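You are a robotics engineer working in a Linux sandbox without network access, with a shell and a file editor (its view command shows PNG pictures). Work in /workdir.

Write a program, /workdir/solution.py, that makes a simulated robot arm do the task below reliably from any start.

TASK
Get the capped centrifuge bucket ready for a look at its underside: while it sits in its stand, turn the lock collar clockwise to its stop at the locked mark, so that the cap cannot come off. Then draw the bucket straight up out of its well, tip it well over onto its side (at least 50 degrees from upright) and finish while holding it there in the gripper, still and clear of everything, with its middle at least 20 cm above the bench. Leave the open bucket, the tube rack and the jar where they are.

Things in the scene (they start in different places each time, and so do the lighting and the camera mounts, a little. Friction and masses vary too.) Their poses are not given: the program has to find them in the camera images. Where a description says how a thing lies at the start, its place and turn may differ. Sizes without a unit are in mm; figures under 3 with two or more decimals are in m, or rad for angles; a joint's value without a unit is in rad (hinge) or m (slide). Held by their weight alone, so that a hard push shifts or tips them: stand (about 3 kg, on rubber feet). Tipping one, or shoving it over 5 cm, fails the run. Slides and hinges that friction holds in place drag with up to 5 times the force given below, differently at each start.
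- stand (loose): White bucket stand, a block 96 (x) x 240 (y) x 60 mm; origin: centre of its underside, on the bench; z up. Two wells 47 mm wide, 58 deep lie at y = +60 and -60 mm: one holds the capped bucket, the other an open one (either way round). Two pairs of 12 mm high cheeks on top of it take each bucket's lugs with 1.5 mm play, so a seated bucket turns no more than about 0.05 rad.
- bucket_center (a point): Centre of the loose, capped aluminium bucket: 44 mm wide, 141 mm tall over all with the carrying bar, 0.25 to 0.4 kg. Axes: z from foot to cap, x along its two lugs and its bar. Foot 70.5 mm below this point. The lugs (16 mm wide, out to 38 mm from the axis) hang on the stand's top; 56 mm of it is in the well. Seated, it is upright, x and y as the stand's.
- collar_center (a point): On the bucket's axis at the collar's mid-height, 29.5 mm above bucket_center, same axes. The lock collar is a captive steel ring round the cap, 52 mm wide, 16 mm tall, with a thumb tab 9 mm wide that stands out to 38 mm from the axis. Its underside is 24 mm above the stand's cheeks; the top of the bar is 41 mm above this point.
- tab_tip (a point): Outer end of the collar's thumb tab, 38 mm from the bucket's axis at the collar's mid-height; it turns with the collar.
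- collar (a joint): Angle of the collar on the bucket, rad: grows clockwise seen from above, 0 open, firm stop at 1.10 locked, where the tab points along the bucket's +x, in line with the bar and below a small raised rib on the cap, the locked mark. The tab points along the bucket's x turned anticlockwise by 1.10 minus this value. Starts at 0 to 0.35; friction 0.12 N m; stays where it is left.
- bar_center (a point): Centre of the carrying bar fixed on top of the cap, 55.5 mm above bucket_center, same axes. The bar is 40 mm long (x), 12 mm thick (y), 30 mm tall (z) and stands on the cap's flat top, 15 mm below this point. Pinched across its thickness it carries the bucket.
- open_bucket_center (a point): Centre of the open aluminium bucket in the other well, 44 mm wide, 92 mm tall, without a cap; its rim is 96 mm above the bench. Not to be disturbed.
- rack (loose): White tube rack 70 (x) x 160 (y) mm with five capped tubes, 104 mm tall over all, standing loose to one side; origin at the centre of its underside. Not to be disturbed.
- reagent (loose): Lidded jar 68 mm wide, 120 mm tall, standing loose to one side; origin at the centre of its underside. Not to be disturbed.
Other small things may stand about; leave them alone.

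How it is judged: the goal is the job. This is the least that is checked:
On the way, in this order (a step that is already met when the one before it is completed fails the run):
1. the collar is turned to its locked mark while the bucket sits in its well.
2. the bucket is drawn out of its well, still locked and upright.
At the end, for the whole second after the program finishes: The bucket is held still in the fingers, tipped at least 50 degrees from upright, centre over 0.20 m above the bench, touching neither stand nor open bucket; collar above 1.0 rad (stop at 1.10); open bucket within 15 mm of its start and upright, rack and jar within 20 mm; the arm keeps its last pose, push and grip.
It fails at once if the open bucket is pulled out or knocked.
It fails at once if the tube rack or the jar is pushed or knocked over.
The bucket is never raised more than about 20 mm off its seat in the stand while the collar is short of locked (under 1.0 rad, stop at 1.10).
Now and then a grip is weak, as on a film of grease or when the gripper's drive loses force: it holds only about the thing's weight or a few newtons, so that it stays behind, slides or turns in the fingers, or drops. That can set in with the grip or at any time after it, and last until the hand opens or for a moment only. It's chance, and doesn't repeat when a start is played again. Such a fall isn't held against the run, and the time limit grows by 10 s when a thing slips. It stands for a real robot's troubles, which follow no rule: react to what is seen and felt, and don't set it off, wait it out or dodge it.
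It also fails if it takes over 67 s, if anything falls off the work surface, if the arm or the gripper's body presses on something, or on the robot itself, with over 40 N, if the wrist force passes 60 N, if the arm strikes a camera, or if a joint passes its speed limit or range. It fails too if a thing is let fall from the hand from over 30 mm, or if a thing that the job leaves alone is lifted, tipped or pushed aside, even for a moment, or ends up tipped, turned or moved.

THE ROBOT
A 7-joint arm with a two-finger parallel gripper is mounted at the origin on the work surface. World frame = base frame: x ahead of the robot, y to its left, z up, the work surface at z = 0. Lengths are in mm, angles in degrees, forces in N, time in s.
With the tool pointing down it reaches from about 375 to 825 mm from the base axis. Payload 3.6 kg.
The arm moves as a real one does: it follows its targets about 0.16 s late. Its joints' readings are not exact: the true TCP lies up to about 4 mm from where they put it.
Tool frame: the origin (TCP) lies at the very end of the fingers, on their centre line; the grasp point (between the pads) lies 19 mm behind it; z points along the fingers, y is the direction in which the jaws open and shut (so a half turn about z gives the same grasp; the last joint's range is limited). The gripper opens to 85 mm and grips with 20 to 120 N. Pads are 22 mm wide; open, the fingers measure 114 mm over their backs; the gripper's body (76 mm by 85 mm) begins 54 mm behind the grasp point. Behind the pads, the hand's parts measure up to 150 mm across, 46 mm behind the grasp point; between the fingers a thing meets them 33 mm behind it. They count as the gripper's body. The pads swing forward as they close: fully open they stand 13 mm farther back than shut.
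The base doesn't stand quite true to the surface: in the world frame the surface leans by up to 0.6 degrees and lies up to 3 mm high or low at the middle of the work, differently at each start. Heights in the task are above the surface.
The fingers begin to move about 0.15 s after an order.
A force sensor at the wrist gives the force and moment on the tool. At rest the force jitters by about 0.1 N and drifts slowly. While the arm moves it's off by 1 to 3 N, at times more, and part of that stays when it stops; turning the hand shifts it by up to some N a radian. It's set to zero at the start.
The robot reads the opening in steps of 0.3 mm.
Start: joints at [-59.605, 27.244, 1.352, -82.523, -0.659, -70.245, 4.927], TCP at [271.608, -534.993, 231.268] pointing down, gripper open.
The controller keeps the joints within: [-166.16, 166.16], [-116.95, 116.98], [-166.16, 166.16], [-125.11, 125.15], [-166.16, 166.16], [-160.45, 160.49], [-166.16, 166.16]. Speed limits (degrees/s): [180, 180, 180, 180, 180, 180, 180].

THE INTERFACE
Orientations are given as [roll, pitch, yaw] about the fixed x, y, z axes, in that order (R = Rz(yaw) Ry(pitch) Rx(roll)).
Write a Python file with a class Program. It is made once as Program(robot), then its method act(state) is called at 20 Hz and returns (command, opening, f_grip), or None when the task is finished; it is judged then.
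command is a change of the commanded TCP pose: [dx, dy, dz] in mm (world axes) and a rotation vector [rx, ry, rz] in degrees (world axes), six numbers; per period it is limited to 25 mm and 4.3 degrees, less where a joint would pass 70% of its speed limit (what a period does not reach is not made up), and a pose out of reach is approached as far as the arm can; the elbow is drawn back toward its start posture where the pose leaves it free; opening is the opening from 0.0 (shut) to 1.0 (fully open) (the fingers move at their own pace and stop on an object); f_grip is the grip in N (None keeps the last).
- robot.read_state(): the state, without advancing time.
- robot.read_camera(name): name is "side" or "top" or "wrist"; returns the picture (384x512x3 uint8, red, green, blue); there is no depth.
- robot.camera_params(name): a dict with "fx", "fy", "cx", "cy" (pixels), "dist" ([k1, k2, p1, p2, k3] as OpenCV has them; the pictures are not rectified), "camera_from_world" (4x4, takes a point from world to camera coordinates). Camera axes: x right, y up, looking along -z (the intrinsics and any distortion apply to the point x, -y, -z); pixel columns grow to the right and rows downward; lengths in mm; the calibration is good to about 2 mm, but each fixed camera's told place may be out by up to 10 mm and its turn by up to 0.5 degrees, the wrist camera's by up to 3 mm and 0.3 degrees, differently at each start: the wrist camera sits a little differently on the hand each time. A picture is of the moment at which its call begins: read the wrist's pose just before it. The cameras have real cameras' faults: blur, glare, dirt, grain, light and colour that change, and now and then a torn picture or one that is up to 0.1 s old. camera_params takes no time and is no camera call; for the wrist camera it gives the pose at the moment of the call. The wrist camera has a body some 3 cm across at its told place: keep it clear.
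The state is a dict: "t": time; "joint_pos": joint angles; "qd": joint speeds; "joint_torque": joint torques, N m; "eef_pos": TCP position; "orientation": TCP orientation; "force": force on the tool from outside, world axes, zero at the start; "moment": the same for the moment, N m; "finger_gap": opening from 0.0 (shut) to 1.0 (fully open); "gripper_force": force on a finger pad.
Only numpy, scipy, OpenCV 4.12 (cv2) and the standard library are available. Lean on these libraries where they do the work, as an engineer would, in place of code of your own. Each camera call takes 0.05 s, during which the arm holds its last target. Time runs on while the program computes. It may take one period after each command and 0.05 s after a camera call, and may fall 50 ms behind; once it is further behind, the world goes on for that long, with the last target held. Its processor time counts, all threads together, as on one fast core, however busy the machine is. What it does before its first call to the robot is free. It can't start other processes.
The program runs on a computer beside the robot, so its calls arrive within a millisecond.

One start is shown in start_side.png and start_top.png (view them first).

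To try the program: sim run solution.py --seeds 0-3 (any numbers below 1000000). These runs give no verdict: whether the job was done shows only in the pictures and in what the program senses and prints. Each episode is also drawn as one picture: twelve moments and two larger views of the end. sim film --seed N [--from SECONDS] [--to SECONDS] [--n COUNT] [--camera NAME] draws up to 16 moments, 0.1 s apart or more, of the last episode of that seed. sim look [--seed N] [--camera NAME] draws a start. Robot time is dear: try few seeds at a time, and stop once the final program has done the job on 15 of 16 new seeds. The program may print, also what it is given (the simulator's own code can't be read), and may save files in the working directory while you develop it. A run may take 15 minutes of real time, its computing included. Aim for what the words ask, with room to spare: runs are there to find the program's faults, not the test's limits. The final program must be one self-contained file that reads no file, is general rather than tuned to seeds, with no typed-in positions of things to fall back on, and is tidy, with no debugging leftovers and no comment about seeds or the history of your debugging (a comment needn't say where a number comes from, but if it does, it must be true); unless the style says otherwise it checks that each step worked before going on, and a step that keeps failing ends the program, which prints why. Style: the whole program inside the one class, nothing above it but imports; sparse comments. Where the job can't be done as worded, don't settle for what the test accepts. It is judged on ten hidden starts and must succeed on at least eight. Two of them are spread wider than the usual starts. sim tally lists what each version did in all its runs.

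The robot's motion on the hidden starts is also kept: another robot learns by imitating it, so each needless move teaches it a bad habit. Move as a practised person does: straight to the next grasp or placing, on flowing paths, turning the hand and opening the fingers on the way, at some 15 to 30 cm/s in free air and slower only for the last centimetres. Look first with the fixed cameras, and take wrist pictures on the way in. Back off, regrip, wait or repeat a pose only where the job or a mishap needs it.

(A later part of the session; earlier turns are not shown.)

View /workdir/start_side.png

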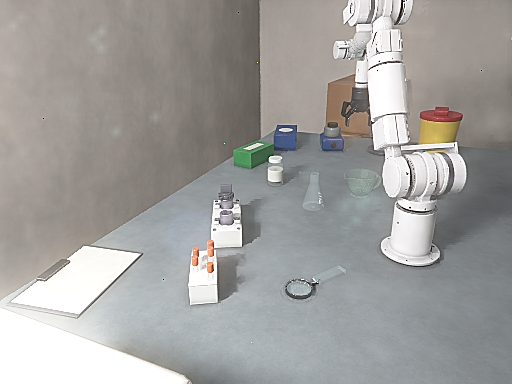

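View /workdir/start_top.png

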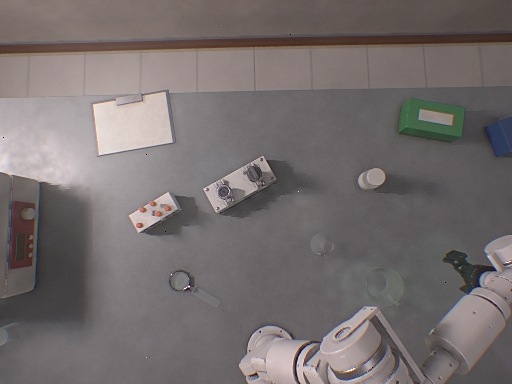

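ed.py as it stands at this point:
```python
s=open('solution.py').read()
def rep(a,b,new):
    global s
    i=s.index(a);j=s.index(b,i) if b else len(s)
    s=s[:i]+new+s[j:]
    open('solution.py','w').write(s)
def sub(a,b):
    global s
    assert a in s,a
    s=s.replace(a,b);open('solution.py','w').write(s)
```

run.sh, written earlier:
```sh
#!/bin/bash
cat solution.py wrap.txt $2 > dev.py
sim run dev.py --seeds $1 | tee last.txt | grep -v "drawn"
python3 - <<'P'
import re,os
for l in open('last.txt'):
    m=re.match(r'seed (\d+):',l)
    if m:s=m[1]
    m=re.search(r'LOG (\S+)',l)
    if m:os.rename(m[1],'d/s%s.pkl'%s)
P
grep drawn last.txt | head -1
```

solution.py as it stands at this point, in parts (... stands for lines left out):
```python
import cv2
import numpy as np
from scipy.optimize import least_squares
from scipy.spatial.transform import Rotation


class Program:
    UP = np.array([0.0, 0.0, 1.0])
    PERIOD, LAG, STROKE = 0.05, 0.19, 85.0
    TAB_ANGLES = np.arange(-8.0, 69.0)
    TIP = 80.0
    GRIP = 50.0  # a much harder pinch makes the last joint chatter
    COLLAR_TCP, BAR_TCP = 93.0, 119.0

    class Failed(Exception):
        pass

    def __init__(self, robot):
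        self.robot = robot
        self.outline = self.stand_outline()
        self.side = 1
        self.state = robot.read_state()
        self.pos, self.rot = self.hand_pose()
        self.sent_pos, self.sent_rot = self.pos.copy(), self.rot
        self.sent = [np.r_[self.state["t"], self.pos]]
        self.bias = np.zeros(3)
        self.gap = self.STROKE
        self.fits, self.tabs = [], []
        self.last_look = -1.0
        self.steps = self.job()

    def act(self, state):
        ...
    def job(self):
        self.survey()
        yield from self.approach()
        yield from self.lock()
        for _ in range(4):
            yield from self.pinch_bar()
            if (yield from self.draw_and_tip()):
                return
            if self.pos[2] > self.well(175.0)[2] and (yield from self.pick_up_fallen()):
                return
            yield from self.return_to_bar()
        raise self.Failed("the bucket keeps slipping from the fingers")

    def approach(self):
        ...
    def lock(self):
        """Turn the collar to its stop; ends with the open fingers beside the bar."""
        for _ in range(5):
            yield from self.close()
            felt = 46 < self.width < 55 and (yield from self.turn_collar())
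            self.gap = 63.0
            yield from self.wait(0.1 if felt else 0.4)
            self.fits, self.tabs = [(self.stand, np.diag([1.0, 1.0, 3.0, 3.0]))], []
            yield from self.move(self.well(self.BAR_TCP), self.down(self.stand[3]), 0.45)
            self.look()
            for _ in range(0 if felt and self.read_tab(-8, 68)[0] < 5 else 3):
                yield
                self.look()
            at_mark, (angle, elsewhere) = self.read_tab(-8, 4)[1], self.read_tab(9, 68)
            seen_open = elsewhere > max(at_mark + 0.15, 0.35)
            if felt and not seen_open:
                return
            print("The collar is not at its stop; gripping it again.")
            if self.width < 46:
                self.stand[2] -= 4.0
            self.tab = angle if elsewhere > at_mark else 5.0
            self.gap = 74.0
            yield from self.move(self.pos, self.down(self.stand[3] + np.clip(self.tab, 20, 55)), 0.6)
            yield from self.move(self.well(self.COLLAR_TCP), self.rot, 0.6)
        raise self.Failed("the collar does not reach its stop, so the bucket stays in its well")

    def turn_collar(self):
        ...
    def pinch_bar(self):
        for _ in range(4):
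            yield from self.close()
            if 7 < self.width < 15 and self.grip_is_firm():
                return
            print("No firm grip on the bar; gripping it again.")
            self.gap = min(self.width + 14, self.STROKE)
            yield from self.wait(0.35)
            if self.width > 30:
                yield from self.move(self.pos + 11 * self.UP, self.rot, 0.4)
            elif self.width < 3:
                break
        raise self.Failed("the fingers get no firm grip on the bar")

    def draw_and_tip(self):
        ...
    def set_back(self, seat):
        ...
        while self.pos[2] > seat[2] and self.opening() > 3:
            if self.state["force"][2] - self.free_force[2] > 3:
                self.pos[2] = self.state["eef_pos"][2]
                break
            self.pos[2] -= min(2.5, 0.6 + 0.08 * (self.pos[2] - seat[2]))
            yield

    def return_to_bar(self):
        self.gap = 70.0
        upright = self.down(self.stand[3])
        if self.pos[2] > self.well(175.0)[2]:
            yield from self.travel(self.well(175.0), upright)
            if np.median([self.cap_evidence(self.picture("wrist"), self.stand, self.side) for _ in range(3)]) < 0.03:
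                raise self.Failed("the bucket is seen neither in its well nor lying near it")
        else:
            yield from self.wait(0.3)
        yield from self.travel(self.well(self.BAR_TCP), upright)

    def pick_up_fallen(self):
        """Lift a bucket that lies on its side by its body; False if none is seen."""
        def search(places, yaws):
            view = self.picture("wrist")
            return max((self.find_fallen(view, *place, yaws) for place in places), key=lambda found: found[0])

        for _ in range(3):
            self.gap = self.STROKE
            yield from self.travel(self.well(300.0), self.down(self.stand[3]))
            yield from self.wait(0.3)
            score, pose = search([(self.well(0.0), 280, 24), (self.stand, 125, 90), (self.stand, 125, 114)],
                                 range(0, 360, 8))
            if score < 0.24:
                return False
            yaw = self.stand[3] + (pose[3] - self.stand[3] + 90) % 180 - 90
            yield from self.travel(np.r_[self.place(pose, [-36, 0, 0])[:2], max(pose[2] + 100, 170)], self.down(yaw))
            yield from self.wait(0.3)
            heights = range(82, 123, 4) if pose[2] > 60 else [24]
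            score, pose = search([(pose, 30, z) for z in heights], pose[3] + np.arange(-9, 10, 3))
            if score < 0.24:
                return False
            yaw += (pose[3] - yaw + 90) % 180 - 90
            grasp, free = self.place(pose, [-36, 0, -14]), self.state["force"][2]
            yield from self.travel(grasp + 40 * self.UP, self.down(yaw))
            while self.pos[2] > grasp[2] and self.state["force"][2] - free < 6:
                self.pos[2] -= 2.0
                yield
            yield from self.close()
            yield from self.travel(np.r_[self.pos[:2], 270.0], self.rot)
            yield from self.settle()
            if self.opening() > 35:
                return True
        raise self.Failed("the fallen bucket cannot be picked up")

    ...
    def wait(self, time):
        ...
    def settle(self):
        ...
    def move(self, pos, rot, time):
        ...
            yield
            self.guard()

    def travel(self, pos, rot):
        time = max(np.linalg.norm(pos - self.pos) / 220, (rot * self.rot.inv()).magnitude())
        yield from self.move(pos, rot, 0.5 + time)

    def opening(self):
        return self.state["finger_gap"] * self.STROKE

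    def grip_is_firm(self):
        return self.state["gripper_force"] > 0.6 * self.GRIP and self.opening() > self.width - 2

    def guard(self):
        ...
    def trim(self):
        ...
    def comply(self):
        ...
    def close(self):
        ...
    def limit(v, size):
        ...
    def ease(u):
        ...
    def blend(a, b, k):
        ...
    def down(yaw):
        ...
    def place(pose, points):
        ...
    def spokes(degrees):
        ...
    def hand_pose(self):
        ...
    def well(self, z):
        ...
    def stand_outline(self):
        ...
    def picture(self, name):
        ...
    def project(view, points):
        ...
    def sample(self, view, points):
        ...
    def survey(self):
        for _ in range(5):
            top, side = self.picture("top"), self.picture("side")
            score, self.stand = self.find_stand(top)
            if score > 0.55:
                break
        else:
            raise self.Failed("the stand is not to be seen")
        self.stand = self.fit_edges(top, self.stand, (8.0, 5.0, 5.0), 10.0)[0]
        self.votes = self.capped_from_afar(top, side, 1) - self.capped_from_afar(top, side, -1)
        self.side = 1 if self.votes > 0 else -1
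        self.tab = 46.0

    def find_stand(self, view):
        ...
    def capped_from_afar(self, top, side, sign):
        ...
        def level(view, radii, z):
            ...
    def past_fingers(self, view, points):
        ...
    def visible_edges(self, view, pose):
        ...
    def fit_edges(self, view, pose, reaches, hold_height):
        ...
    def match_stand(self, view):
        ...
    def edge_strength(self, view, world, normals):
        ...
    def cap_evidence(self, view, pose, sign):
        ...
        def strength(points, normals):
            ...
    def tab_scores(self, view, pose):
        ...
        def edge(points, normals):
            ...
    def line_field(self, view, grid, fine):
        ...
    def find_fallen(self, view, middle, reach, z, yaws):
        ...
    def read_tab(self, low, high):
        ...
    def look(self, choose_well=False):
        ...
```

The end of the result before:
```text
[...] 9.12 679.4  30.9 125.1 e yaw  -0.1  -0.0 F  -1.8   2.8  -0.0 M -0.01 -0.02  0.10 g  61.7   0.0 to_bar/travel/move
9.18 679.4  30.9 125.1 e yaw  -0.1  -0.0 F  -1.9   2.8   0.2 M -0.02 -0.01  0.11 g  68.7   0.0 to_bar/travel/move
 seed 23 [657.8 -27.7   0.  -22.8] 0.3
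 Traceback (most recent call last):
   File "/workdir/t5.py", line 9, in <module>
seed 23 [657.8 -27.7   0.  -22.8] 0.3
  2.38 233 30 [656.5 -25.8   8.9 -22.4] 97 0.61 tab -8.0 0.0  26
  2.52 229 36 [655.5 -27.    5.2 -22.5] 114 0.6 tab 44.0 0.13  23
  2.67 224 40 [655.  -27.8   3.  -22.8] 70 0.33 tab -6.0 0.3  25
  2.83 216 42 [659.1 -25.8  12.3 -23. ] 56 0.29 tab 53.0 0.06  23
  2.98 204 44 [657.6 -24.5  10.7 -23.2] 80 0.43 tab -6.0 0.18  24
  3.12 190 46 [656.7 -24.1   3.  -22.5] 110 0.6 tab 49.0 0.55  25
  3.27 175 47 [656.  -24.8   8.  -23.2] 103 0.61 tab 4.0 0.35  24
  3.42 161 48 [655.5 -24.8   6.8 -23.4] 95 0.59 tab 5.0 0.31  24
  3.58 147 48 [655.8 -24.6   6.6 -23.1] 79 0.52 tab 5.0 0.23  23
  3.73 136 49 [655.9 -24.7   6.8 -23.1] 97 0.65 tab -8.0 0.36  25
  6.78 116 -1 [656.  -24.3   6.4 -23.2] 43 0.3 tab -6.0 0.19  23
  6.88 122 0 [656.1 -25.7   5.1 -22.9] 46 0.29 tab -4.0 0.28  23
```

```bash
cd /workdir; python3 - <<'E'
from ed import *
sub("        for _ in range(4):\n            yield from self.pinch_bar","        for _ in range(5):\n            yield from self.pinch_bar")
rep("    def return_to_bar(","    def pick_up_fallen",'''    def return_to_bar(self):
        self.gap = 63.0
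        bar, upright = self.well(self.BAR_TCP), self.down(self.stand[3])
        if self.pos[2] < self.well(175.0)[2]:
            yield from self.wait(0.2)
            yield from self.travel(bar, upright)
            return
        yield from self.travel(self.well(215.0), upright)
        evidence = np.median([self.cap_evidence(self.picture("wrist"), self.stand, self.side) for _ in range(3)])
        if evidence < 0.03 or not (yield from self.feel_down(bar[2])):
            raise self.Failed("the bucket is found neither in its well nor lying near it")

''')
rep("            grasp, free = ","            yield from self.close()\n            yield from self.travel(np.r_[self.pos",'''            grasp = self.place(pose, [-36, 0, -14])
            open_rim = self.place(self.stand, [0, -60 * self.side, 100])
            if np.linalg.norm((grasp - open_rim)[:2]) < 36:
                grasp[2] = max(grasp[2], open_rim[2])
            yield from self.travel(np.r_[grasp[:2], 150.0], self.down(yaw))
            yield from self.feel_down(grasp[2])
''')
sub("max(pose[2] + 100, 170)]","205.0]")
sub("    def opening(self):",'''    def feel_down(self, z):
        """Go down slowly to z; False if the hand meets something first."""
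        free = self.state["force"][2]
        while self.pos[2] > z:
            if self.state["force"][2] - free > 5:
                self.pos[2] = self.state["eef_pos"][2] + 3
                yield from self.wait(0.3)
                return False
            self.pos[2] -= 1.5
            yield
        return True

    def opening(self):''')
sub("        self.side = 1\n        self.state","        self.state")
sub("        self.fits, self.tabs = [], []\n        self.last_look","        self.stand = self.side = self.votes = self.tab = None\n        self.width = self.free_force = self.free_moment = None\n        self.fits, self.tabs = [], []\n        self.last_look")
sub("class Program:\n",'class Program:\n    """Lock the collar of the capped bucket, draw the bucket out by its bar and hold it on its side (mm, deg, N)."""\n\n')
sub("    COLLAR_TCP, BAR_TCP = 93.0, 119.0","    COLLAR_TCP, BAR_TCP = 93.0, 119.0  # TCP heights above the bench for the two grips")
E
cat solution.py; ./run.sh 20,21,25 x_drop.txt | grep -v WEAK | sed 's/fallen [^;]*; //g'
```

```text
import cv2
import numpy as np
from scipy.optimize import least_squares
from scipy.spatial.transform import Rotation


class Program:
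    """Lock the collar of the capped bucket, draw the bucket out by its bar and hold it on its side (mm, deg, N)."""

    UP = np.array([0.0, 0.0, 1.0])
    PERIOD, LAG, STROKE = 0.05, 0.19, 85.0
    TAB_ANGLES = np.arange(-8.0, 69.0)
    TIP = 80.0
    GRIP = 50.0  # a much harder pinch makes the last joint chatter
    COLLAR_TCP, BAR_TCP = 93.0, 119.0  # TCP heights above the bench for the two grips

    class Failed(Exception):
        pass

    def __init__(self, robot):
        self.robot = robot
        self.outline = self.stand_outline()
        self.state = robot.read_state()
        self.pos, self.rot = self.hand_pose()
        self.sent_pos, self.sent_rot = self.pos.copy(), self.rot
        self.sent = [np.r_[self.state["t"], self.pos]]
        self.bias = np.zeros(3)
        self.gap = self.STROKE
        self.stand = self.side = self.votes = self.tab = None
        self.width = self.free_force = self.free_moment = None
        self.fits, self.tabs = [], []
        self.last_look = -1.0
        self.steps = self.job()

    def act(self, state):
        self.state = state
        try:
            next(self.steps)
        except StopIteration:
            return None
        except self.Failed as why:
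            print("Stopped:", why)
            return None
        shift = self.limit(self.pos - self.bias - self.sent_pos, 24.0)
        turn = self.limit((self.rot * self.sent_rot.inv()).as_rotvec(degrees=True), 4.2)
        self.sent_pos = self.sent_pos + shift
        self.sent_rot = Rotation.from_rotvec(turn, degrees=True) * self.sent_rot
        self.sent = self.sent[-12:] + [np.r_[self.robot.read_state()["t"], self.sent_pos]]
        return np.r_[shift, turn], self.gap / self.STROKE, self.GRIP

    # ---- the job; each yield is one control period ----

    def job(self):
        self.survey()
        yield from self.approach()
        yield from self.lock()
        for _ in range(5):
            yield from self.pinch_bar()
            if (yield from self.draw_and_tip()):
                return
            if self.pos[2] > self.well(175.0)[2] and (yield from self.pick_up_fallen()):
                return
            yield from self.return_to_bar()
        raise self.Failed("the bucket keeps slipping from the fingers")

    def approach(self):
        """One curve from the start down over the collar, steered by wrist pictures on the way."""
        start, rot = self.pos.copy(), self.rot
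        goal, yaw = self.well(self.COLLAR_TCP), self.stand[3] + self.tab
        u, s, speed = np.linspace(0, 1, 200), 0.0, 0.0
        while s < 1:
            over = np.r_[goal[:2], 245.0]
            path = over + np.outer((1 - u) ** 3, start - over) + np.outer(u ** 3, goal - over)
            arc = np.r_[0, np.cumsum(np.linalg.norm(np.diff(path, axis=0), axis=1))]
            done = np.interp(s, u, arc)
            left = arc[-1] - done
            if 20 < left < 215 and self.state["t"] - self.last_look > 0.14:
                self.look(choose_well=self.pos[2] > 165)
                angle, score = self.read_tab(39, 67)
                self.tab = angle if score > 0.15 else self.tab
            error = self.well(self.COLLAR_TCP) - goal
            goal += self.limit(0.3 * error, 8)
            yaw += np.clip(0.3 * (self.stand[3] + self.tab - yaw), -1.5, 1.5)
            speed = min(speed + 35, 290, 28 + 1.8 * left)
            if left > 60 and (len(self.fits) < 2 or np.linalg.norm(error) > 8):
                speed = min(speed, max(0.0, 4 * (left - 90)))
            if self.state["t"] > 15:
                raise self.Failed("the wrist camera does not make out the stand")
            s = np.interp(done + speed * self.PERIOD, arc, u)
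            self.pos = np.array([np.interp(s, u, c) for c in path.T])
            self.rot = self.blend(rot, self.down(yaw), self.ease(done / (arc[-1] - 70)))
            self.trim()
            if left < 50:
                self.gap = 74.0
            yield
            self.guard()

    def lock(self):
        """Turn the collar to its stop; ends with the open fingers beside the bar."""
        for _ in range(5):
            yield from self.close()
            felt = 46 < self.width < 55 and (yield from self.turn_collar())
            self.gap = 63.0
            yield from self.wait(0.1 if felt else 0.4)
            self.fits, self.tabs = [(self.stand, np.diag([1.0, 1.0, 3.0, 3.0]))], []
            yield from self.move(self.well(self.BAR_TCP), self.down(self.stand[3]), 0.45)
            self.look()
            for _ in range(0 if felt and self.read_tab(-8, 68)[0] < 5 else 3):
                yield
                self.look()
            at_mark, (angle, elsewhere) = self.read_tab(-8, 4)[1], self.read_tab(9, 68)
            seen_open = elsewhere > max(at_mark + 0.15, 0.35)
            if felt and not seen_open:
                return
            print("The collar is not at its stop; gripping it again.")
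            if self.width < 46:
                self.stand[2] -= 4.0
            self.tab = angle if elsewhere > at_mark else 5.0
            self.gap = 74.0
            yield from self.move(self.pos, self.down(self.stand[3] + np.clip(self.tab, 20, 55)), 0.6)
            yield from self.move(self.well(self.COLLAR_TCP), self.rot, 0.6)
        raise self.Failed("the collar does not reach its stop, so the bucket stays in its well")

    def turn_collar(self):
        """Turn clockwise until the torque rises above anything the collar's friction explains."""
        yaw = first = self.rot.as_euler("xyz", degrees=True)[2]
        expected = first - self.tab - 3.0
        speed, drag, weak = 0.0, [0.0], 0
        while yaw > expected - 22 and weak < 4:
            weak = 0 if self.grip_is_firm() else weak + 1
            speed = min(speed + 15, 65, max(11, 6 * (yaw - expected)))
            yaw -= speed * self.PERIOD
            self.rot = self.down(yaw)
            self.comply()
            yield
            torque, now = self.state["moment"][2] - self.free_moment[2], self.state["orientation"][2]
            if torque > np.clip(np.median(drag) + 0.2, 0.68, 0.9):
                self.rot = self.down(now + 1.0)
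                return now < expected + 15 or self.tab < 39
            if now < first - 5:
                drag.append(torque)
        return False

    def pinch_bar(self):
        for _ in range(4):
            yield from self.close()
            if 7 < self.width < 15 and self.grip_is_firm():
                return
            print("No firm grip on the bar; gripping it again.")
            self.gap = min(self.width + 14, self.STROKE)
            yield from self.wait(0.35)
            if self.width > 30:
                yield from self.move(self.pos + 11 * self.UP, self.rot, 0.4)
            elif self.width < 3:
                break
        raise self.Failed("the fingers get no firm grip on the bar")

    def draw_and_tip(self):
        """Draw the bucket straight up and roll it over; False if it is no longer carried by the fingers."""
        seat, rot = self.pos.copy(), self.rot
        lengthwise = self.spokes(self.stand[3] + 90)
        # Roll to the side that leaves the wrist at mid reach.
        way = min((1, -1), key=lambda w: abs(np.linalg.norm((seat - 210 * w * lengthwise)[:2]) - 560))
        # Rolled about the bar's length, the bucket rests on the lower pad instead of twisting between the two.
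        tipped = Rotation.from_rotvec(self.TIP * way * self.spokes(self.stand[3]), degrees=True) * rot
        weak = 0
        for t in np.arange(self.PERIOD, 2.75, self.PERIOD):
            weak = 0 if self.grip_is_firm() else weak + 1
            if weak > 1 and self.pos[2] - seat[2] < 52:
                print("The grip gives way; setting the bucket back.")
                yield from self.set_back(seat)
                return False
            if self.opening() < 3:
                break
            k = self.ease((t - 0.85) / 1.85)
            self.pos = seat + 155 * self.ease(t / 1.45) * self.UP + 70 * k * way * lengthwise
            self.rot = self.blend(rot, tipped, k)
            yield
            self.guard()
        else:
            yield from self.settle()
        if self.opening() < 3:
            print("The bucket slipped from the fingers.")
            return False
        if -self.hand_pose()[1].apply(self.UP)[2] > np.cos(np.radians(55)):
            raise self.Failed("the arm cannot tip the bucket far enough")
        return True

    def set_back(self, seat):
        """Lower the bucket until the stand takes its weight or it is gone from the fingers."""
        while self.pos[2] > seat[2] and self.opening() > 3:
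            if self.state["force"][2] - self.free_force[2] > 3:
                self.pos[2] = self.state["eef_pos"][2]
                break
            self.pos[2] -= min(2.5, 0.6 + 0.08 * (self.pos[2] - seat[2]))
            yield

    def return_to_bar(self):
        self.gap = 63.0
        bar, upright = self.well(self.BAR_TCP), self.down(self.stand[3])
        if self.pos[2] < self.well(175.0)[2]:
            yield from self.wait(0.2)
            yield from self.travel(bar, upright)
            return
        yield from self.travel(self.well(215.0), upright)
        evidence = np.median([self.cap_evidence(self.picture("wrist"), self.stand, self.side) for _ in range(3)])
        if evidence < 0.03 or not (yield from self.feel_down(bar[2])):
            raise self.Failed("the bucket is found neither in its well nor lying near it")

    def pick_up_fallen(self):
        """Lift a bucket that lies on its side by its body; False if none is seen."""
        def search(places, yaws):
            view = self.picture("wrist")
            return max((self.find_fallen(view, *place, yaws) for place in places), key=lambda found: found[0])

        for _ in range(3):
            self.gap = self.STROKE
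            yield from self.travel(self.well(300.0), self.down(self.stand[3]))
            yield from self.wait(0.3)
            score, pose = search([(self.well(0.0), 280, 24), (self.stand, 125, 90), (self.stand, 125, 114)],
                                 range(0, 360, 8))
            if score < 0.24:
                return False
            yaw = self.stand[3] + (pose[3] - self.stand[3] + 90) % 180 - 90
            yield from self.travel(np.r_[self.place(pose, [-36, 0, 0])[:2], 205.0], self.down(yaw))
            yield from self.wait(0.3)
            heights = range(82, 123, 4) if pose[2] > 60 else [24]
            score, pose = search([(pose, 30, z) for z in heights], pose[3] + np.arange(-9, 10, 3))
            if score < 0.24:
                return False
            yaw += (pose[3] - yaw + 90) % 180 - 90
            grasp = self.place(pose, [-36, 0, -14])
            open_rim = self.place(self.stand, [0, -60 * self.side, 100])
            if np.linalg.norm((grasp - open_rim)[:2]) < 36:
                grasp[2] = max(grasp[2], open_rim[2])
            yield from self.travel(np.r_[grasp[:2], 150.0], self.down(yaw))
            yield from self.feel_down(grasp[2])
            yield from self.close()
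            yield from self.travel(np.r_[self.pos[:2], 270.0], self.rot)
            yield from self.settle()
            if self.opening() > 35:
                return True
        raise self.Failed("the fallen bucket cannot be picked up")

    # ---- motion ----

    def wait(self, time):
        for _ in range(round(time / self.PERIOD)):
            yield

    def settle(self):
        calm = 0
        for _ in range(50):
            before = self.state["eef_pos"]
            yield
            calm = calm + 1 if np.linalg.norm(self.state["eef_pos"] - before) < 0.2 else 0
            if calm == 6:
                return

    def move(self, pos, rot, time):
        start, turn, n = self.pos, self.rot, round(time / self.PERIOD)
        for i in range(1, n + 1):
            k = self.ease(i / n)
            self.pos, self.rot = start + k * (pos - start), self.blend(turn, rot, k)
            yield
            self.guard()

    def travel(self, pos, rot):
        time = max(np.linalg.norm(pos - self.pos) / 220, (rot * self.rot.inv()).magnitude())
        yield from self.move(pos, rot, 0.5 + time)

    def feel_down(self, z):
        """Go down slowly to z; False if the hand meets something first."""
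        free = self.state["force"][2]
        while self.pos[2] > z:
            if self.state["force"][2] - free > 5:
                self.pos[2] = self.state["eef_pos"][2] + 3
                yield from self.wait(0.3)
                return False
            self.pos[2] -= 1.5
            yield
        return True

    def opening(self):
        return self.state["finger_gap"] * self.STROKE

    def grip_is_firm(self):
        return self.state["gripper_force"] > 0.6 * self.GRIP and self.opening() > self.width - 2

    def guard(self):
        if np.linalg.norm(self.state["force"]) > 35:
            raise self.Failed("the hand ran into something")

    def trim(self):
        """Learn the offset between commanded and reached position from the error across the path."""
        sent = np.array(self.sent)
        due = np.array([np.interp(self.state["t"] - self.LAG, sent[:, 0], c) for c in sent[:, 1:].T])
        along = self.limit(self.sent_pos - due, 1.0)
        error = self.state["eef_pos"] - due - self.bias
        self.bias += 0.1 * (error - along * (along @ error))

    def comply(self):
        """Give way sideways, so that the hand centres on the bucket instead of dragging the stand."""
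        force = (self.state["force"] - self.free_force) * [1, 1, 0]
        self.pos = self.pos + self.limit(0.03 * (force - self.limit(force, 5.0)), 0.6)

    def close(self):
        self.gap, held = 0.0, 0
        for i in range(30):
            if i < 3:
                self.free_force, self.free_moment = self.state["force"], self.state["moment"]
            before = self.state["finger_gap"]
            self.comply()
            yield
            still = i > 3 and abs(self.state["finger_gap"] - before) < 0.005
            held = held + 1 if still else 0
            if held == 2:
                break
        self.width = self.opening()

    # ---- geometry ----

    @staticmethod
    def limit(v, size):
        return v * min(1.0, size / max(np.linalg.norm(v), 1e-9))

    @staticmethod
    def ease(u):
        u = np.clip(u, 0.0, 1.0)
        return u * u * (3 - 2 * u)

    @staticmethod
    def blend(a, b, k):
        return Rotation.from_rotvec(k * (b * a.inv()).as_rotvec()) * a

    @staticmethod
    def down(yaw):
        return Rotation.from_euler("xyz", [180.0, 0.0, yaw], degrees=True)

    @staticmethod
    def place(pose, points):
        c, s = np.cos(np.radians(pose[3])), np.sin(np.radians(pose[3]))
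        return np.asarray(points) @ np.array([[c, s, 0], [-s, c, 0], [0, 0, 1]]) + pose[:3]

    @staticmethod
    def spokes(degrees):
        a = np.radians(degrees)
< truncated lines 348-436 >
....moveaxis(self.project(view, points), -1, 0)
        hand = (row > 335) | ((row > 235) & ((col < 135) | ((col > 285) & (col < 345 + 0.9 * (row - 235)))))
        return (col > 5) & (col < 506) & (row > 5) & ~hand

    def visible_edges(self, view, pose):
        """Edges of the stand and the collar in plain view: points, normals to the darker side, sureness."""
        points, normals, screw = self.outline
        eye = self.place([0, 0, 0, -pose[3]], view["eye"] - pose[:3])
        sure = screw | (((eye - points) * normals).sum(1) < 0)
        seen = np.ones(len(points), bool)
        for sign, z, radius in ((1, 80, 25), (1, 100, 30), (1, 112, 30), (1, 130, 20), (1, 145, 20), (-1, 96, 25)):
            ray = points + (eye - points) * (z - 60) / (eye[2] - 60)
            seen &= np.hypot(ray[:, 0], ray[:, 1] - 60 * sign * self.side) > radius
        points, normals, sure = points[seen], normals[seen], sure[seen]
        if view["name"] != "wrist":
            return points, normals, sure
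        out, axis = self.spokes(np.arange(85, 320, 8)), np.array([0.0, 60 * self.side, 111])
        rim = axis + 26 * out
        rim[((eye - rim) * out).sum(1) > 0, 2] = 97
        points, normals, sure = np.r_[points, rim], np.r_[normals, -out], np.r_[sure, np.ones(len(rim), bool)]
        seen = self.past_fingers(view, self.place(pose, points))
        return points[seen], normals[seen], sure[seen]

    def fit_edges(self, view, pose, reaches, hold_height):
        """Refine the stand's [x, y, z, yaw]; also returns which edge points agree, and the covariance."""
        points, normals, sure = self.visible_edges(view, pose)
        prior = q = np.r_[pose, 0.0]  # the fifth unknown is how far bright areas bleed, in pixels
        for reach in reaches:
            if len(points) < 30:
                return pose, np.zeros(1, bool), None
            u = np.linspace(-reach, reach, 33)
            world = self.place(q, points)
            n = self.place(q, points + normals) - world
            light = np.exp(self.sample(view, world[:, None] + u[:, None] * n[:, None]))
            fall = np.nan_to_num(-np.gradient(light, u, axis=1) / light.max(1, keepdims=True))
            fall = cv2.GaussianBlur(fall, (9, 1), 2)
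            peak = fall.argmax(1)
            ok = (sure | (reach < reaches[0])) & (peak > 0) & (peak < len(u) - 1) & (fall.max(1) > 0.012)
            if ok.sum() < 20:
                return pose, np.zeros(1, bool), None
            found = self.project(view, world + u[peak, None] * n)[ok]
            along = (self.project(view, world + np.cross(n, self.UP)) - self.project(view, world))[ok]
            across = along[:, ::-1] * [1, -1] / np.linalg.norm(along, axis=1, keepdims=True)
            fit = least_squares(
                lambda x: np.r_[((self.project(view, self.place(x, points[ok])) - found) * across).sum(1) + x[4],
                                (x - prior) * [0.05, 0.05, hold_height, 0.05, 1.0]],
                q, loss="soft_l1" if reach == reaches[0] else "cauchy", f_scale=0.6, max_nfev=7)
            q = fit.x
        ok[ok] = np.abs(fit.fun[:-5]) < 1.0
        return q[:4], ok, np.linalg.inv(fit.jac.T @ fit.jac + 1e-3 * np.eye(5))[:4, :4]

    def match_stand(self, view):
        """Coarse pose of the stand in a wrist picture, by sliding its outline over the flattened picture."""
        step, margin = 1.5, 18
        points, normals, sure = self.visible_edges(dict(view, name=""), self.stand)
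        x, y = np.meshgrid(np.arange(-36 - margin, 37 + margin) * step, np.arange(-88 - margin, 89 + margin) * step)
        base = self.stand * [1, 1, 0, 1]
        flat = self.sample(view, self.place(base, np.stack([x, y, np.full_like(x, 60.0)], -1)))
        grad = np.nan_to_num(np.dstack([cv2.Sobel(flat, -1, 1, 0), cv2.Sobel(flat, -1, 0, 1)]))
        grad = cv2.GaussianBlur(grad / (np.linalg.norm(grad, axis=2, keepdims=True) + 0.3), (0, 0), 0.6)
        eye = self.place([0, 0, 0, -base[3]], view["eye"] - base[:3])
        best = (-np.inf, None)
        for rise in (-6.0, -2.0, 2.0, 6.0):
            grow = rise / (eye[2] - 60 - rise)
            template = np.zeros((177, 73, 2), np.float32)
            col, row = (np.round(points[:, :2] * (1 + grow) / step).astype(int) + [36, 88]).T
            template[row, col] = -normals[:, :2] * np.where(sure, 1.0, 0.2)[:, None]
            _, score, _, at = cv2.minMaxLoc(cv2.matchTemplate(grad, template, cv2.TM_CCORR))
            if score > best[0]:
                best = (score, np.r_[((np.array(at) - margin) * step + grow * eye[:2]) / (1 + grow), rise])
        return np.r_[self.place(base, best[1]), base[3]]

    def edge_strength(self, view, world, normals):
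        """Near 1 where a clean edge brightens along the normal, near -1 where it darkens."""
        rise, askew = (np.nan_to_num(self.sample(view, world + d) - self.sample(view, world - d))
                       for d in (0.65 * normals, 0.65 * np.cross(normals, self.UP)))
        return rise / (np.abs(rise) + 2 * np.abs(askew) + 0.06)

    def cap_evidence(self, view, pose, sign):
        """Above zero if this well shows a collar and a bar, below zero if it shows an open rim."""
        def strength(points, normals):
            world = self.place(pose, points + [0, 60 * sign, 0])
            n = self.place([0, 0, 0, pose[3]], normals)
            band = world + np.multiply.outer([-1.5, -0.5, 0.5, 1.5], n)
            return np.abs(self.edge_strength(view, band, n)).max(0).mean()

        ring = self.spokes(np.arange(0, 360, 8))
        bar = np.array([[x, 6 * s, 145, 0, s, 0] for x in range(-18, 19, 3) for s in (1, -1)], float)
        capped = (strength(26 * ring + 112 * self.UP, ring) + strength(bar[:, :3], bar[:, 3:])) / 2
        return capped - strength(21 * ring + 96 * self.UP, ring)

    def tab_scores(self, view, pose):
        """How well the tab's dark outline fits at each of TAB_ANGLES."""
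        out, across = self.spokes(self.TAB_ANGLES)[:, None], self.spokes(self.TAB_ANGLES + 90)[:, None]
        r, w = np.linspace(32, 37, 7)[:, None], np.linspace(-3.5, 3.5, 5)[:, None]

        def edge(points, normals):
            world = self.place(pose, points + [0, 60 * self.side, 107.5])
            n = self.place([0, 0, 0, pose[3]], normals)
            world[..., 2] -= 9 * (((view["eye"] - world) * n).sum(-1) > 0)
            return self.edge_strength(view, world, n).mean(1)

        edges = np.array([edge(r * out + 4.5 * across, across), edge(r * out - 4.5 * across, -across),
                          np.max([edge(tip * out + w * across, out) for tip in (37, 38, 39)], axis=0)])
        return (edges.mean(0) + edges.min(0)) / 2

    def line_field(self, view, grid, fine):
        """Edge directions on a plane as doubled angles, since metal may be darker or brighter than its ground."""
        flat = self.sample(view, grid)
        flat[~self.past_fingers(view, grid)] = np.nan
        if fine:
            flat = flat - cv2.GaussianBlur(flat, (7, 7), 1.5)
        grad = np.nan_to_num(cv2.Sobel(flat, -1, 1, 0) + 1j * cv2.Sobel(flat, -1, 0, 1))
        grad = grad ** 2 / (np.abs(grad) ** 2 + 0.06)
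        return cv2.GaussianBlur(np.dstack([grad.real, grad.imag]), (0, 0), 0.8)[::2, ::2].copy()

    def find_fallen(self, view, middle, reach, z, yaws):
        """Score and [x, y, z, yaw from foot to cap] of the best match to a bucket lying with its axis at z."""
        step = 2.5
        u = np.arange(-reach - 32 * step, reach + 32 * step + 1, step / 2)
        x, y = np.meshgrid(u + middle[0], u + middle[1])
        grid = np.stack([x, y, np.full_like(x, z + self.stand[2])], -1)
        # Rows of [along, across, direction of the edge's normal].
        sides = [(s, w * t, 90) for a, b, w in ((-58, -16, 22), (0, 20, 22), (23, 37, 26), (44, 70, 20))
                 for s in range(a, b, 3) for t in (1, -1)]
        ends = [(s, w * t, 0) for s, a, b in ((-70, 1, 12), (-15, 24, 38), (-2, 24, 38), (70, 1, 20))
                for w in range(a, b, 3) for t in (1, -1)]
        ribs = [(s, t, 90) for s in range(25, 35, 3) for t in range(-18, 19, 3)]
        sheen = [(s, t, 90) for s in range(-56, -18, 4) for t in range(-21, 22, 3)]
        level, crest = self.line_field(view, grid, False), self.line_field(view, grid + 22 * self.UP, True)
        parts = (sides, level, 0.2), (ends, level, 0.25), (ribs, crest, 0.4), (sheen, level, 0.15)
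        places = grid[64:-64:2, 64:-64:2]
        over_stand = (np.abs(self.place([0, 0, 0, -self.stand[3]], places - self.stand[:3]))[..., :2] < [58, 130]).all(-1)
        best = (-1.0, None)
        for yaw in yaws:
            match = (over_stand == (z > 60)).astype(np.float32)
            for part, field, weight in parts:
                part, template = np.array(part), np.zeros((65, 65, 2), np.float32)
                col, row, _ = (np.round(self.place([0, 0, 0, yaw], part) / step).astype(int) + 32).T
                template[row, col] = self.spokes(2 * (part[:, 2] + yaw))[:, :2] / len(part)
                match = match * np.maximum(cv2.matchTemplate(field, template, cv2.TM_CCORR), 0) ** weight
            _, score, _, (col, row) = cv2.minMaxLoc(match)
            if score > best[0]:
                best = (score, np.r_[places[row, col], yaw])
        return best

    def read_tab(self, low, high):
        """Best tab angle between two limits, in degrees anticlockwise from the locked mark, and its score."""
        if not self.tabs:
            return float(high), 0.0
        score = np.where((self.TAB_ANGLES >= low) & (self.TAB_ANGLES <= high), np.mean(self.tabs, axis=0), -1)
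        return self.TAB_ANGLES[score.argmax()], score.max()

    def look(self, choose_well=False):
        """Take a wrist picture and fold it into the estimates; torn or late pictures are outvoted."""
        self.last_look = self.state["t"]
        view = self.picture("wrist")
        pose, agree, cov = self.fit_edges(view, self.match_stand(view), (3.5, 2.5, 2.0), 0.2)
        if agree.sum() < 60 or agree.mean() < 0.45 or abs(pose[2]) > 13:
            return
        if choose_well:
            self.votes += self.cap_evidence(view, pose, 1) - self.cap_evidence(view, pose, -1)
            if self.votes * self.side < 0:
                self.side, self.tabs = -self.side, []
        if self.project(view, self.well(104.0)).min() > 50:
            self.tabs.append(self.tab_scores(view, pose))
        speed = np.linalg.norm(self.pos - self.state["eef_pos"]) / self.LAG
        cov = 9 * cov + np.diag([1, 1, 1, 0.1]) * (0.7 + 0.004 * speed) ** 2
        self.fits.append((pose, np.linalg.inv(cov) * agree.mean() ** 4))
        poses, infos = (np.array(a) for a in zip(*self.fits))
        mean = np.median(poses, axis=0)
        for _ in range(4):
            off = poses - mean
            weights = infos / (1 + np.einsum("ni,nij,nj->n", off, infos, off) / 4)[:, None, None]
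            mean = mean + np.linalg.solve(weights.sum(0), np.einsum("nij,nj->i", weights, off))
        self.stand = mean
seed 20: stopped at 0.10 s: the program stopped with an error, or used up its computing time (0.1 s)
  peaks (forces smoothed over 0.04 s; joint_speed as a share of its limit): {'wrist_N': 0.01, 'joint_speed': 0.0}
  printed:
    Traceback (most recent call last):
      File "/workdir/dev.py", line 659, in _b
        o=_act2(s,st)
      File "/workdir/dev.py", line 651, in _a
        o=_act(s,st)
      File "/workdir/dev.py", line 626, in act
        o = _Base.act(s, st)
      File "/workdir/dev.py", line 38, in act
        next(self.steps)
        ~~~~^^^^^^^^^^^^
      File "/workdir/dev.py", line 54, in job
        self.survey()
        ~~~~~~~~~~~^^
      File "/workdir/dev.py", line 400, in survey
        self.stand = self.fit_edges(top, self.stand, (8.0, 5.0, 5.0), 10.0)[0]
                     ~~~~~~~~~~~~~~^^^^^^^^^^^^^^^^^^^^^^^^^^^^^^^^^^^^^^^^
      File "/workdir/dev.py", line 461, in fit_edges
        points, normals, sure = self.visible_edges(view, pose)
                                ~~~~~~~~~~~~~~~~~~^^^^^^^^^^^^
      File "/workdir/dev.py", line 448, in visible_edges
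        seen &= np.hypot(ray[:, 0], ray[:, 1] - 60 * sign * self.side) > radius
                                                ~~~~~~~~~~^~~~~~~~~~~
    TypeError: unsupported operand type(s) for *: 'int' and 'NoneType'
seed 21: stopped at 0.10 s: the program stopped with an error, or used up its computing time (0.1 s)
  peaks (forces smoothed over 0.04 s; joint_speed as a share of its limit): {'wrist_N': 0.14, 'joint_speed': 0.0}
  printed:
    Traceback (most recent call last):
      File "/workdir/dev.py", line 659, in _b
        o=_act2(s,st)
      File "/workdir/dev.py", line 651, in _a
        o=_act(s,st)
      File "/workdir/dev.py", line 626, in act
        o = _Base.act(s, st)
      File "/workdir/dev.py", line 38, in act
        next(self.steps)
        ~~~~^^^^^^^^^^^^
      File "/workdir/dev.py", line 54, in job
        self.survey()
        ~~~~~~~~~~~^^
      File "/workdir/dev.py", line 400, in survey
        self.stand = self.fit_edges(top, self.stand, (8.0, 5.0, 5.0), 10.0)[0]
                     ~~~~~~~~~~~~~~^^^^^^^^^^^^^^^^^^^^^^^^^^^^^^^^^^^^^^^^
      File "/workdir/dev.py", line 461, in fit_edges
        points, normals, sure = self.visible_edges(view, pose)
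                                ~~~~~~~~~~~~~~~~~~^^^^^^^^^^^^
      File "/workdir/dev.py", line 448, in visible_edges
        seen &= np.hypot(ray[:, 0], ray[:, 1] - 60 * sign * self.side) > radius
                                                ~~~~~~~~~~^~~~~~~~~~~
    TypeError: unsupported operand type(s) for *: 'int' and 'NoneType'
seed 25: stopped at 0.10 s: the program stopped with an error, or used up its computing time (0.1 s)
  peaks (forces smoothed over 0.04 s; joint_speed as a share of its limit): {'wrist_N': 0.13, 'joint_speed': 0.0}
  printed:
    Traceback (most recent call last):
      File "/workdir/dev.py", line 659, in _b
        o=_act2(s,st)
      File "/workdir/dev.py", line 651, in _a
        o=_act(s,st)
      File "/workdir/dev.py", line 626, in act
        o = _Base.act(s, st)
      File "/workdir/dev.py", line 38, in act
        next(self.steps)
        ~~~~^^^^^^^^^^^^
      File "/workdir/dev.py", line 54, in job
        self.survey()
        ~~~~~~~~~~~^^
      File "/workdir/dev.py", line 400, in survey
        self.stand = self.fit_edges(top, self.stand, (8.0, 5.0, 5.0), 10.0)[0]
                     ~~~~~~~~~~~~~~^^^^^^^^^^^^^^^^^^^^^^^^^^^^^^^^^^^^^^^^
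      File "/workdir/dev.py", line 461, in fit_edges
        points, normals, sure = self.visible_edges(view, pose)
                                ~~~~~~~~~~~~~~~~~~^^^^^^^^^^^^
      File "/workdir/dev.py", line 448, in visible_edges
        seen &= np.hypot(ray[:, 0], ray[:, 1] - 60 * sign * self.side) > radius
                                                ~~~~~~~~~~^~~~~~~~~~~
    TypeError: unsupported operand type(s) for *: 'int' and 'NoneType'
3 run
```

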